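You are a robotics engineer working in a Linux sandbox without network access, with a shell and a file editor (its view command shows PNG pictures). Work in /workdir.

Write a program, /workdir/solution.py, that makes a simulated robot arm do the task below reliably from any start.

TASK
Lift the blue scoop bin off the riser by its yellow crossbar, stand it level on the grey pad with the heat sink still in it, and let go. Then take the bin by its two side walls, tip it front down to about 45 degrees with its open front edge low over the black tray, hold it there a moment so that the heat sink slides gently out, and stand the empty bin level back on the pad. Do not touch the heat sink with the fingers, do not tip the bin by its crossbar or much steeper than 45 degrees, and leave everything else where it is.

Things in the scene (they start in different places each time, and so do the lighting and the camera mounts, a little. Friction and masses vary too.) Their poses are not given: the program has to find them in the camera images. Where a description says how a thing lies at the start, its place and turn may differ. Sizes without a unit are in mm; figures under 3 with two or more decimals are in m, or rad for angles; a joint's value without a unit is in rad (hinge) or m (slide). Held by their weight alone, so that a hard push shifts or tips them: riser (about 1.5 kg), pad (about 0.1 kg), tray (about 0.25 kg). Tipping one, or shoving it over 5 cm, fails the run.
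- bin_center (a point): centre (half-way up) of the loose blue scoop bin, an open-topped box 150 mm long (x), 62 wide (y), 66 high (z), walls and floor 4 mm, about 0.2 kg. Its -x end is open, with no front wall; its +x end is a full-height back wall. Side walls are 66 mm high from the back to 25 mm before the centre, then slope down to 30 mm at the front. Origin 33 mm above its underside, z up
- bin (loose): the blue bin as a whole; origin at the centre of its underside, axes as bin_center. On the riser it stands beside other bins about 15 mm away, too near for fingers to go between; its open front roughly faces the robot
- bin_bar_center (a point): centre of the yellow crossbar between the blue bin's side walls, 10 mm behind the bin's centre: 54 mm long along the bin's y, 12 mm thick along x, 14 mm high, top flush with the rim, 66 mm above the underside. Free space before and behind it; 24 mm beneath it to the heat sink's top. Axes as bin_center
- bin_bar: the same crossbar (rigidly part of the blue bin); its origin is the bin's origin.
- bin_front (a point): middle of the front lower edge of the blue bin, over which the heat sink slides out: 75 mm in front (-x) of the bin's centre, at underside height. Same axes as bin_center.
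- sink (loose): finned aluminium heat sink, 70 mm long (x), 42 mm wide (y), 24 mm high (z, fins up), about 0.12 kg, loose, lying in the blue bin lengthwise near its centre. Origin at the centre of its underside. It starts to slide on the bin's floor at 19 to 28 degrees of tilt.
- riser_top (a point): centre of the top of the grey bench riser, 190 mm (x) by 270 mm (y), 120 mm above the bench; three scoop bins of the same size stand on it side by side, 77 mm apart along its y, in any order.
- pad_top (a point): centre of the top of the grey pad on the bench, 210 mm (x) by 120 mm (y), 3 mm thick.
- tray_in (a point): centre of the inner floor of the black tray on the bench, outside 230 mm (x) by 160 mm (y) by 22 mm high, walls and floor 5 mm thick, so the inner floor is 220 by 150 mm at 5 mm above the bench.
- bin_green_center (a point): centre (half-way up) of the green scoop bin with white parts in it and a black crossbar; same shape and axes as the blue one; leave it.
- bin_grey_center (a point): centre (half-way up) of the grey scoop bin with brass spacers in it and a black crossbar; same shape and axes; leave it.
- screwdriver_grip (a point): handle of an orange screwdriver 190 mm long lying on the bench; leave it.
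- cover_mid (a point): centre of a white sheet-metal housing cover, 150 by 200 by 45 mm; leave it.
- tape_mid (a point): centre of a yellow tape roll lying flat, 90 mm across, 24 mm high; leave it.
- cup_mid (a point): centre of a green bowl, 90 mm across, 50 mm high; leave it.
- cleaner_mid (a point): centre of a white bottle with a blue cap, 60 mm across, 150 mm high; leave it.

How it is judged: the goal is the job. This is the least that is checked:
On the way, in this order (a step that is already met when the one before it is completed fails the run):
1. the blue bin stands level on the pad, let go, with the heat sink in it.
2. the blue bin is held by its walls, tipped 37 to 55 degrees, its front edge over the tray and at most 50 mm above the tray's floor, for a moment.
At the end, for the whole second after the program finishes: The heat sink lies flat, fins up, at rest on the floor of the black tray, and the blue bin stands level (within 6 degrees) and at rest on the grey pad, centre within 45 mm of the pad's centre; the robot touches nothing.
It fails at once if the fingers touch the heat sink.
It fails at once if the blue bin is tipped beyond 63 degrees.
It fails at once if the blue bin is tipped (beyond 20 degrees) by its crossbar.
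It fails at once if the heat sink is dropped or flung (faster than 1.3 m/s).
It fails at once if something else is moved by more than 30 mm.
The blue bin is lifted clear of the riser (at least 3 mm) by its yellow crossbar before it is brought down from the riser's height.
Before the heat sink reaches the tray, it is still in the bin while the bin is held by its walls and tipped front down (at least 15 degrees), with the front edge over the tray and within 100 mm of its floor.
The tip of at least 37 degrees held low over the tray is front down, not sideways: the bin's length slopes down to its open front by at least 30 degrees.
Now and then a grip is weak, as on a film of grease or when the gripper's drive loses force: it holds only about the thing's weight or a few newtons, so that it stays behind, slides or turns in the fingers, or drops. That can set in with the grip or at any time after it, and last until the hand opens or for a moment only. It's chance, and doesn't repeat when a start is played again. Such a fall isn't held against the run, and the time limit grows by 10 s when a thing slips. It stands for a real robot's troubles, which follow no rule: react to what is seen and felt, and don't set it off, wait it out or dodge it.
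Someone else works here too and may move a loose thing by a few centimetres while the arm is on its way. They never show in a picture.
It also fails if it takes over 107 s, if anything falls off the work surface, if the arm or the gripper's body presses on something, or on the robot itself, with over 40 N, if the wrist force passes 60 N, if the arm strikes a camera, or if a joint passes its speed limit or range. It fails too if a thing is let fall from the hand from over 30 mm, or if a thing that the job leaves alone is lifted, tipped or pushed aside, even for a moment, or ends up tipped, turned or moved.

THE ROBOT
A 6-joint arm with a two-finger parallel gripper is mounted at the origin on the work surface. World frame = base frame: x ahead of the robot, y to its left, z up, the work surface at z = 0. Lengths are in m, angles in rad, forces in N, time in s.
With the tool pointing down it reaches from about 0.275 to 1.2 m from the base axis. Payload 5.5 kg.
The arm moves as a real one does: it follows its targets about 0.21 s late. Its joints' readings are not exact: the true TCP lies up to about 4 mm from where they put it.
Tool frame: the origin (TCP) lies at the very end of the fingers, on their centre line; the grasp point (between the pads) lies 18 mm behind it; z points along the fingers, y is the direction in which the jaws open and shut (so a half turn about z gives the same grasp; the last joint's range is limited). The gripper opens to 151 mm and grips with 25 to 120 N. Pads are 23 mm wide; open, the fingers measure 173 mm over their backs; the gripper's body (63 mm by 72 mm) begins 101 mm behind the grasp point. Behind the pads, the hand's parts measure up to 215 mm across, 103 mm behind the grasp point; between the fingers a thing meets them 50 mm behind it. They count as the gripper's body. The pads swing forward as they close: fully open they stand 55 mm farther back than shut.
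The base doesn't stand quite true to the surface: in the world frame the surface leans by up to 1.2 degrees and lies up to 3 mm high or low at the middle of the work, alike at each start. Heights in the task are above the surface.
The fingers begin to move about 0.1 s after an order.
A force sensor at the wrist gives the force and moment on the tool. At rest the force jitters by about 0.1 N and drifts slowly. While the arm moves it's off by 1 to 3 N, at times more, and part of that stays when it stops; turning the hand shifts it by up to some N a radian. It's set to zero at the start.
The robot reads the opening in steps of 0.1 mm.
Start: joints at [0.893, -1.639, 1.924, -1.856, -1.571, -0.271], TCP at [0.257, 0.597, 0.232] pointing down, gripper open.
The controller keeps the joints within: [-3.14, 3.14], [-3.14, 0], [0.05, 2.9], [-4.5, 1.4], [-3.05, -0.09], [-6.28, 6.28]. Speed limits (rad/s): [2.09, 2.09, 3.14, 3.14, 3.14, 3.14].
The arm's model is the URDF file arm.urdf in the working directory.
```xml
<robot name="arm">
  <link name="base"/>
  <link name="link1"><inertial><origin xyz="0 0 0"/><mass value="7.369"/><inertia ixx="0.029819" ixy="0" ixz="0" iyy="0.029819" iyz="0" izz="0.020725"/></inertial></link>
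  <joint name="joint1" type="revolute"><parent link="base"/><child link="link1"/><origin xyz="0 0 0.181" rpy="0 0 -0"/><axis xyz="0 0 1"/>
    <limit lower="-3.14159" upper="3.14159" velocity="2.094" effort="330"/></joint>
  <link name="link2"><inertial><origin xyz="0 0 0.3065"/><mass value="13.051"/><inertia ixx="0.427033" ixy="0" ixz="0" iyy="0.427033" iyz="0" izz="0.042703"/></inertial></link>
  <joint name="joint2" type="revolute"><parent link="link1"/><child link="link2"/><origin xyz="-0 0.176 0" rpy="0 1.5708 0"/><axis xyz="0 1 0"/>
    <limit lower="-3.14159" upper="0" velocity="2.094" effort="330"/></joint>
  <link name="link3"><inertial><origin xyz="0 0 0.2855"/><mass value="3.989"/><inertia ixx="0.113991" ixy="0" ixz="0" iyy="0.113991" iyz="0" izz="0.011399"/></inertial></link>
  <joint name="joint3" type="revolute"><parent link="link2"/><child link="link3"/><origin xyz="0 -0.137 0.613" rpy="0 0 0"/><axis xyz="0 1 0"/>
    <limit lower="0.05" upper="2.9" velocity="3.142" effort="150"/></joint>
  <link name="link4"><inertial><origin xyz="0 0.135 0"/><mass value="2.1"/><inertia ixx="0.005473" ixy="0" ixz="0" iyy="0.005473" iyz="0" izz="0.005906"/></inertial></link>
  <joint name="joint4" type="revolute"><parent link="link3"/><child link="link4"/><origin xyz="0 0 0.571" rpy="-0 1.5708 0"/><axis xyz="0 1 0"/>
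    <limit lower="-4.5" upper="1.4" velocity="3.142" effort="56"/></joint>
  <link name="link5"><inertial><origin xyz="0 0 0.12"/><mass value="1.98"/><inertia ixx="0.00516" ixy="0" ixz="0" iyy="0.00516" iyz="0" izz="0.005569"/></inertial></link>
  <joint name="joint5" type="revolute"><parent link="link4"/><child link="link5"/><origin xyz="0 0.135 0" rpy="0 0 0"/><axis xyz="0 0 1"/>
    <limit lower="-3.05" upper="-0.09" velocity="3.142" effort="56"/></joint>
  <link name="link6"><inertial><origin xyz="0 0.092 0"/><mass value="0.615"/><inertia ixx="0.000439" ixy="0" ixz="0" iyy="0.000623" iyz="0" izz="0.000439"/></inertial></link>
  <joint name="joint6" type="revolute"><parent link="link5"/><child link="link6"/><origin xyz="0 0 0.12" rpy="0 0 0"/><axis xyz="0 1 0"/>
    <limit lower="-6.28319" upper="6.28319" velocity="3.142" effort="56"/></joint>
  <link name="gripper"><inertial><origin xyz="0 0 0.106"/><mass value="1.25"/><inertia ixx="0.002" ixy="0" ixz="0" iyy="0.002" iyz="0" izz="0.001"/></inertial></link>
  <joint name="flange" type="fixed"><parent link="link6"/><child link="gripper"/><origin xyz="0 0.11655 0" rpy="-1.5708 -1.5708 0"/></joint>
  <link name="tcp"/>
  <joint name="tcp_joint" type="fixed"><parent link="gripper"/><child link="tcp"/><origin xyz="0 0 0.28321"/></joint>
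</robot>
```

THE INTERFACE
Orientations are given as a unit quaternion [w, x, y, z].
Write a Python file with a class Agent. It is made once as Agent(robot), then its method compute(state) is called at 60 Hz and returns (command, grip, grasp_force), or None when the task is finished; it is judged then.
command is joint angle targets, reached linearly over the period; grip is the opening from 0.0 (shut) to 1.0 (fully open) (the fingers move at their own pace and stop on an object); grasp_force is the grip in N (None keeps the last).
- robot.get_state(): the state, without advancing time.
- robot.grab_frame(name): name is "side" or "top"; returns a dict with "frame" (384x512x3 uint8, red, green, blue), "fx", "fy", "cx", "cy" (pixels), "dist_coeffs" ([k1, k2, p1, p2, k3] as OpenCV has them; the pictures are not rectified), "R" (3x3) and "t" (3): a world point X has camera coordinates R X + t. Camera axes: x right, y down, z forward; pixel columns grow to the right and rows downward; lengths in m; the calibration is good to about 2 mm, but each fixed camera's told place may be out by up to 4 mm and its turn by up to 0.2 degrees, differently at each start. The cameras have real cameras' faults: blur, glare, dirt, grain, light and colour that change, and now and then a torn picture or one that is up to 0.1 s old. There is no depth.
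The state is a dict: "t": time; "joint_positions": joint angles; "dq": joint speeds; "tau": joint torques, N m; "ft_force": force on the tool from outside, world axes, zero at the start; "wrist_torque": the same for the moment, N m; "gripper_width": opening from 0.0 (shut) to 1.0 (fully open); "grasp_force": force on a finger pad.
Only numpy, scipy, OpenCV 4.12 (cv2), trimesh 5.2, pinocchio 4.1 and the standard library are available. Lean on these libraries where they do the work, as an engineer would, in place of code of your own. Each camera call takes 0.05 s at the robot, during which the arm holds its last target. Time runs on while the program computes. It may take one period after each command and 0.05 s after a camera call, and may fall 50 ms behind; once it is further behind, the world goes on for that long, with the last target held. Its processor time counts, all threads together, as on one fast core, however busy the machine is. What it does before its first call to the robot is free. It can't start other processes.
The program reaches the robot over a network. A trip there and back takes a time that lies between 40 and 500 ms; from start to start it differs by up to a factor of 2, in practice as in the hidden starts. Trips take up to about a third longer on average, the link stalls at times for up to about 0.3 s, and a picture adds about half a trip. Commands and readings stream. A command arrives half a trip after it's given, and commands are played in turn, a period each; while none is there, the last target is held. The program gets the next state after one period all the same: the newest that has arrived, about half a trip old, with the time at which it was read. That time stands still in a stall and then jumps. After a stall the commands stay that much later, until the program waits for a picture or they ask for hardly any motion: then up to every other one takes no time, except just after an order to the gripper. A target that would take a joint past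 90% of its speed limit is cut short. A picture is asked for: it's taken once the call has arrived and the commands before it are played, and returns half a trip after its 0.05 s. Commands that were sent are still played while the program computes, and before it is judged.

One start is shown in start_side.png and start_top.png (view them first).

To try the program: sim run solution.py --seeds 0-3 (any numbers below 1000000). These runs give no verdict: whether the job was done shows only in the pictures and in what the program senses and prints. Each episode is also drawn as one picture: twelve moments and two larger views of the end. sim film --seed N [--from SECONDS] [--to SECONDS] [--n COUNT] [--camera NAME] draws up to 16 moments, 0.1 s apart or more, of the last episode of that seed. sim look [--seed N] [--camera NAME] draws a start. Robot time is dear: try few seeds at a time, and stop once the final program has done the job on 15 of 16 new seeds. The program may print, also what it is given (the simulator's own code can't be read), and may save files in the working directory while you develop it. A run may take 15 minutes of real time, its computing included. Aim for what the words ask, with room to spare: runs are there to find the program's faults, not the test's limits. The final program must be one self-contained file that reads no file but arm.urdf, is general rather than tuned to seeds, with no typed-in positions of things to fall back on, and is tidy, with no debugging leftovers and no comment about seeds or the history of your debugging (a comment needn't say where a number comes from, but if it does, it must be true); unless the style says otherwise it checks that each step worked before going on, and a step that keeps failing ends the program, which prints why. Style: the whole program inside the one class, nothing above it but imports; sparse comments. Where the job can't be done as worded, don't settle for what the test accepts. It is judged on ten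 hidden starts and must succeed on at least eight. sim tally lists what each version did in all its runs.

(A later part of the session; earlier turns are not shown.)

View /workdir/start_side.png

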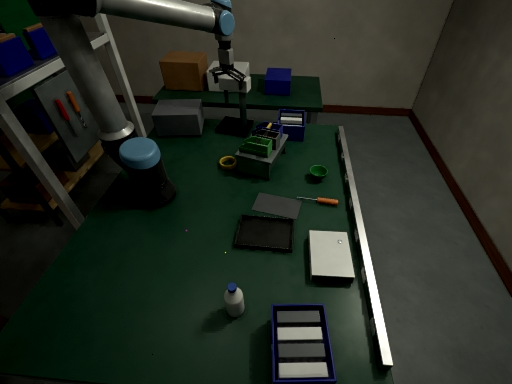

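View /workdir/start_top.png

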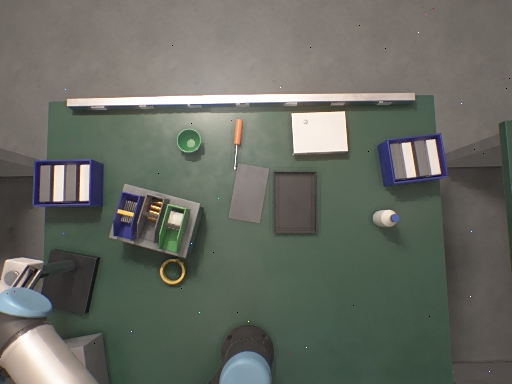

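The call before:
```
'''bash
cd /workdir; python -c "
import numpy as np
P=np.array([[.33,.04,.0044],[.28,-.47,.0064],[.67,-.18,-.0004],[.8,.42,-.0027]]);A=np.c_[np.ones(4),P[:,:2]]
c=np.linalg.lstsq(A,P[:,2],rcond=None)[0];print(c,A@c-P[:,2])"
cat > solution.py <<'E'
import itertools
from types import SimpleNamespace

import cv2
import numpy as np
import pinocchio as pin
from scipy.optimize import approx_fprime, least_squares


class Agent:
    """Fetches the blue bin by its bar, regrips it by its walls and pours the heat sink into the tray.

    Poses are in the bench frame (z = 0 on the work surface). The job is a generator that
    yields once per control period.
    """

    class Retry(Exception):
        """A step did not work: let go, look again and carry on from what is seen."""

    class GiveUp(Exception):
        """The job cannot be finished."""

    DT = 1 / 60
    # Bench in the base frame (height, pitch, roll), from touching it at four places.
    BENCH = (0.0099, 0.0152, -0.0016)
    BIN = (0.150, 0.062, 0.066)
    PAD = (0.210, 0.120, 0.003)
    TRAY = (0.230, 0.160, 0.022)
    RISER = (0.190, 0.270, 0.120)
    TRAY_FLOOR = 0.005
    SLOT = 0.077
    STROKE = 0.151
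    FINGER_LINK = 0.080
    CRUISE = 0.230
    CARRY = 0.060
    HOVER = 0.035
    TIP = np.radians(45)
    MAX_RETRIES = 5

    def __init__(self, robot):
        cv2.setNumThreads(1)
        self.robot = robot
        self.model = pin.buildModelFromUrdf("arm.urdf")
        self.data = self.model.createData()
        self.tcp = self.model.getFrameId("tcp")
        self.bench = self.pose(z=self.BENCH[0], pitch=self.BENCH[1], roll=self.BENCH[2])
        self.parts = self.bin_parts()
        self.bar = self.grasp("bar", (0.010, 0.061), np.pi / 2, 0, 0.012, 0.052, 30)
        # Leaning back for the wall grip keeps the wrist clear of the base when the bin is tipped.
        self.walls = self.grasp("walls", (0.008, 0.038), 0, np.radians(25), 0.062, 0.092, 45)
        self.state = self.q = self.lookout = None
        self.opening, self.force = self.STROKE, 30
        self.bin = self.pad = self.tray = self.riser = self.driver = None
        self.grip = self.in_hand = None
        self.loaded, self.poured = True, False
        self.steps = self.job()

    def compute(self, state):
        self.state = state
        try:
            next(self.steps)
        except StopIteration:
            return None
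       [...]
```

View /tmp/a0.png

View /tmp/a1.png

```text
[ 0.0096316  -0.01495039 -0.00142316] [ 0.00024105 -0.00028562  0.00027101 -0.00022644]
5 0.30 0.011 [-0.    -0.012] -5
8 false sink
9 0.30 0.009 [ 0.028 -0.012] -25
12 false sink
16 false sink
21 0.30 0.012 [-0.02  0.  ] -25
23 0.27 0.011 [0.016 0.028] 0
26 0.30 0.011 [-0.004 -0.028] -5
28 0.32 0.012 [-0.02 -0.02] 0
30 false sink
31 false sink
33 0.32 0.011 [-0.016 -0.02 ] -10
34 0.36 0.011 [-0.012 -0.008] -20
34 false sink
36 0.34 0.011 [-0.02  -0.024] -25
38 0.33 0.010 [0.016 0.   ] -20
49 0.27 0.010 [ 0.    -0.016] 0
50 false sink
52 false sink
53 false sink
58 0.29 0.010 [ 0.    -0.012] -5
60 0.27 0.010 [ 0.    -0.012] -10
65 false sink
66 0.28 0.011 [0.004 0.032] 5
68 false sink
69 0.27 0.011 [-0.032 -0.008] 5
69 false sink
70 false sink
73 false sink
75 0.26 0.011 [-0.008  0.032] 20
76 false sink
79 false sink
```

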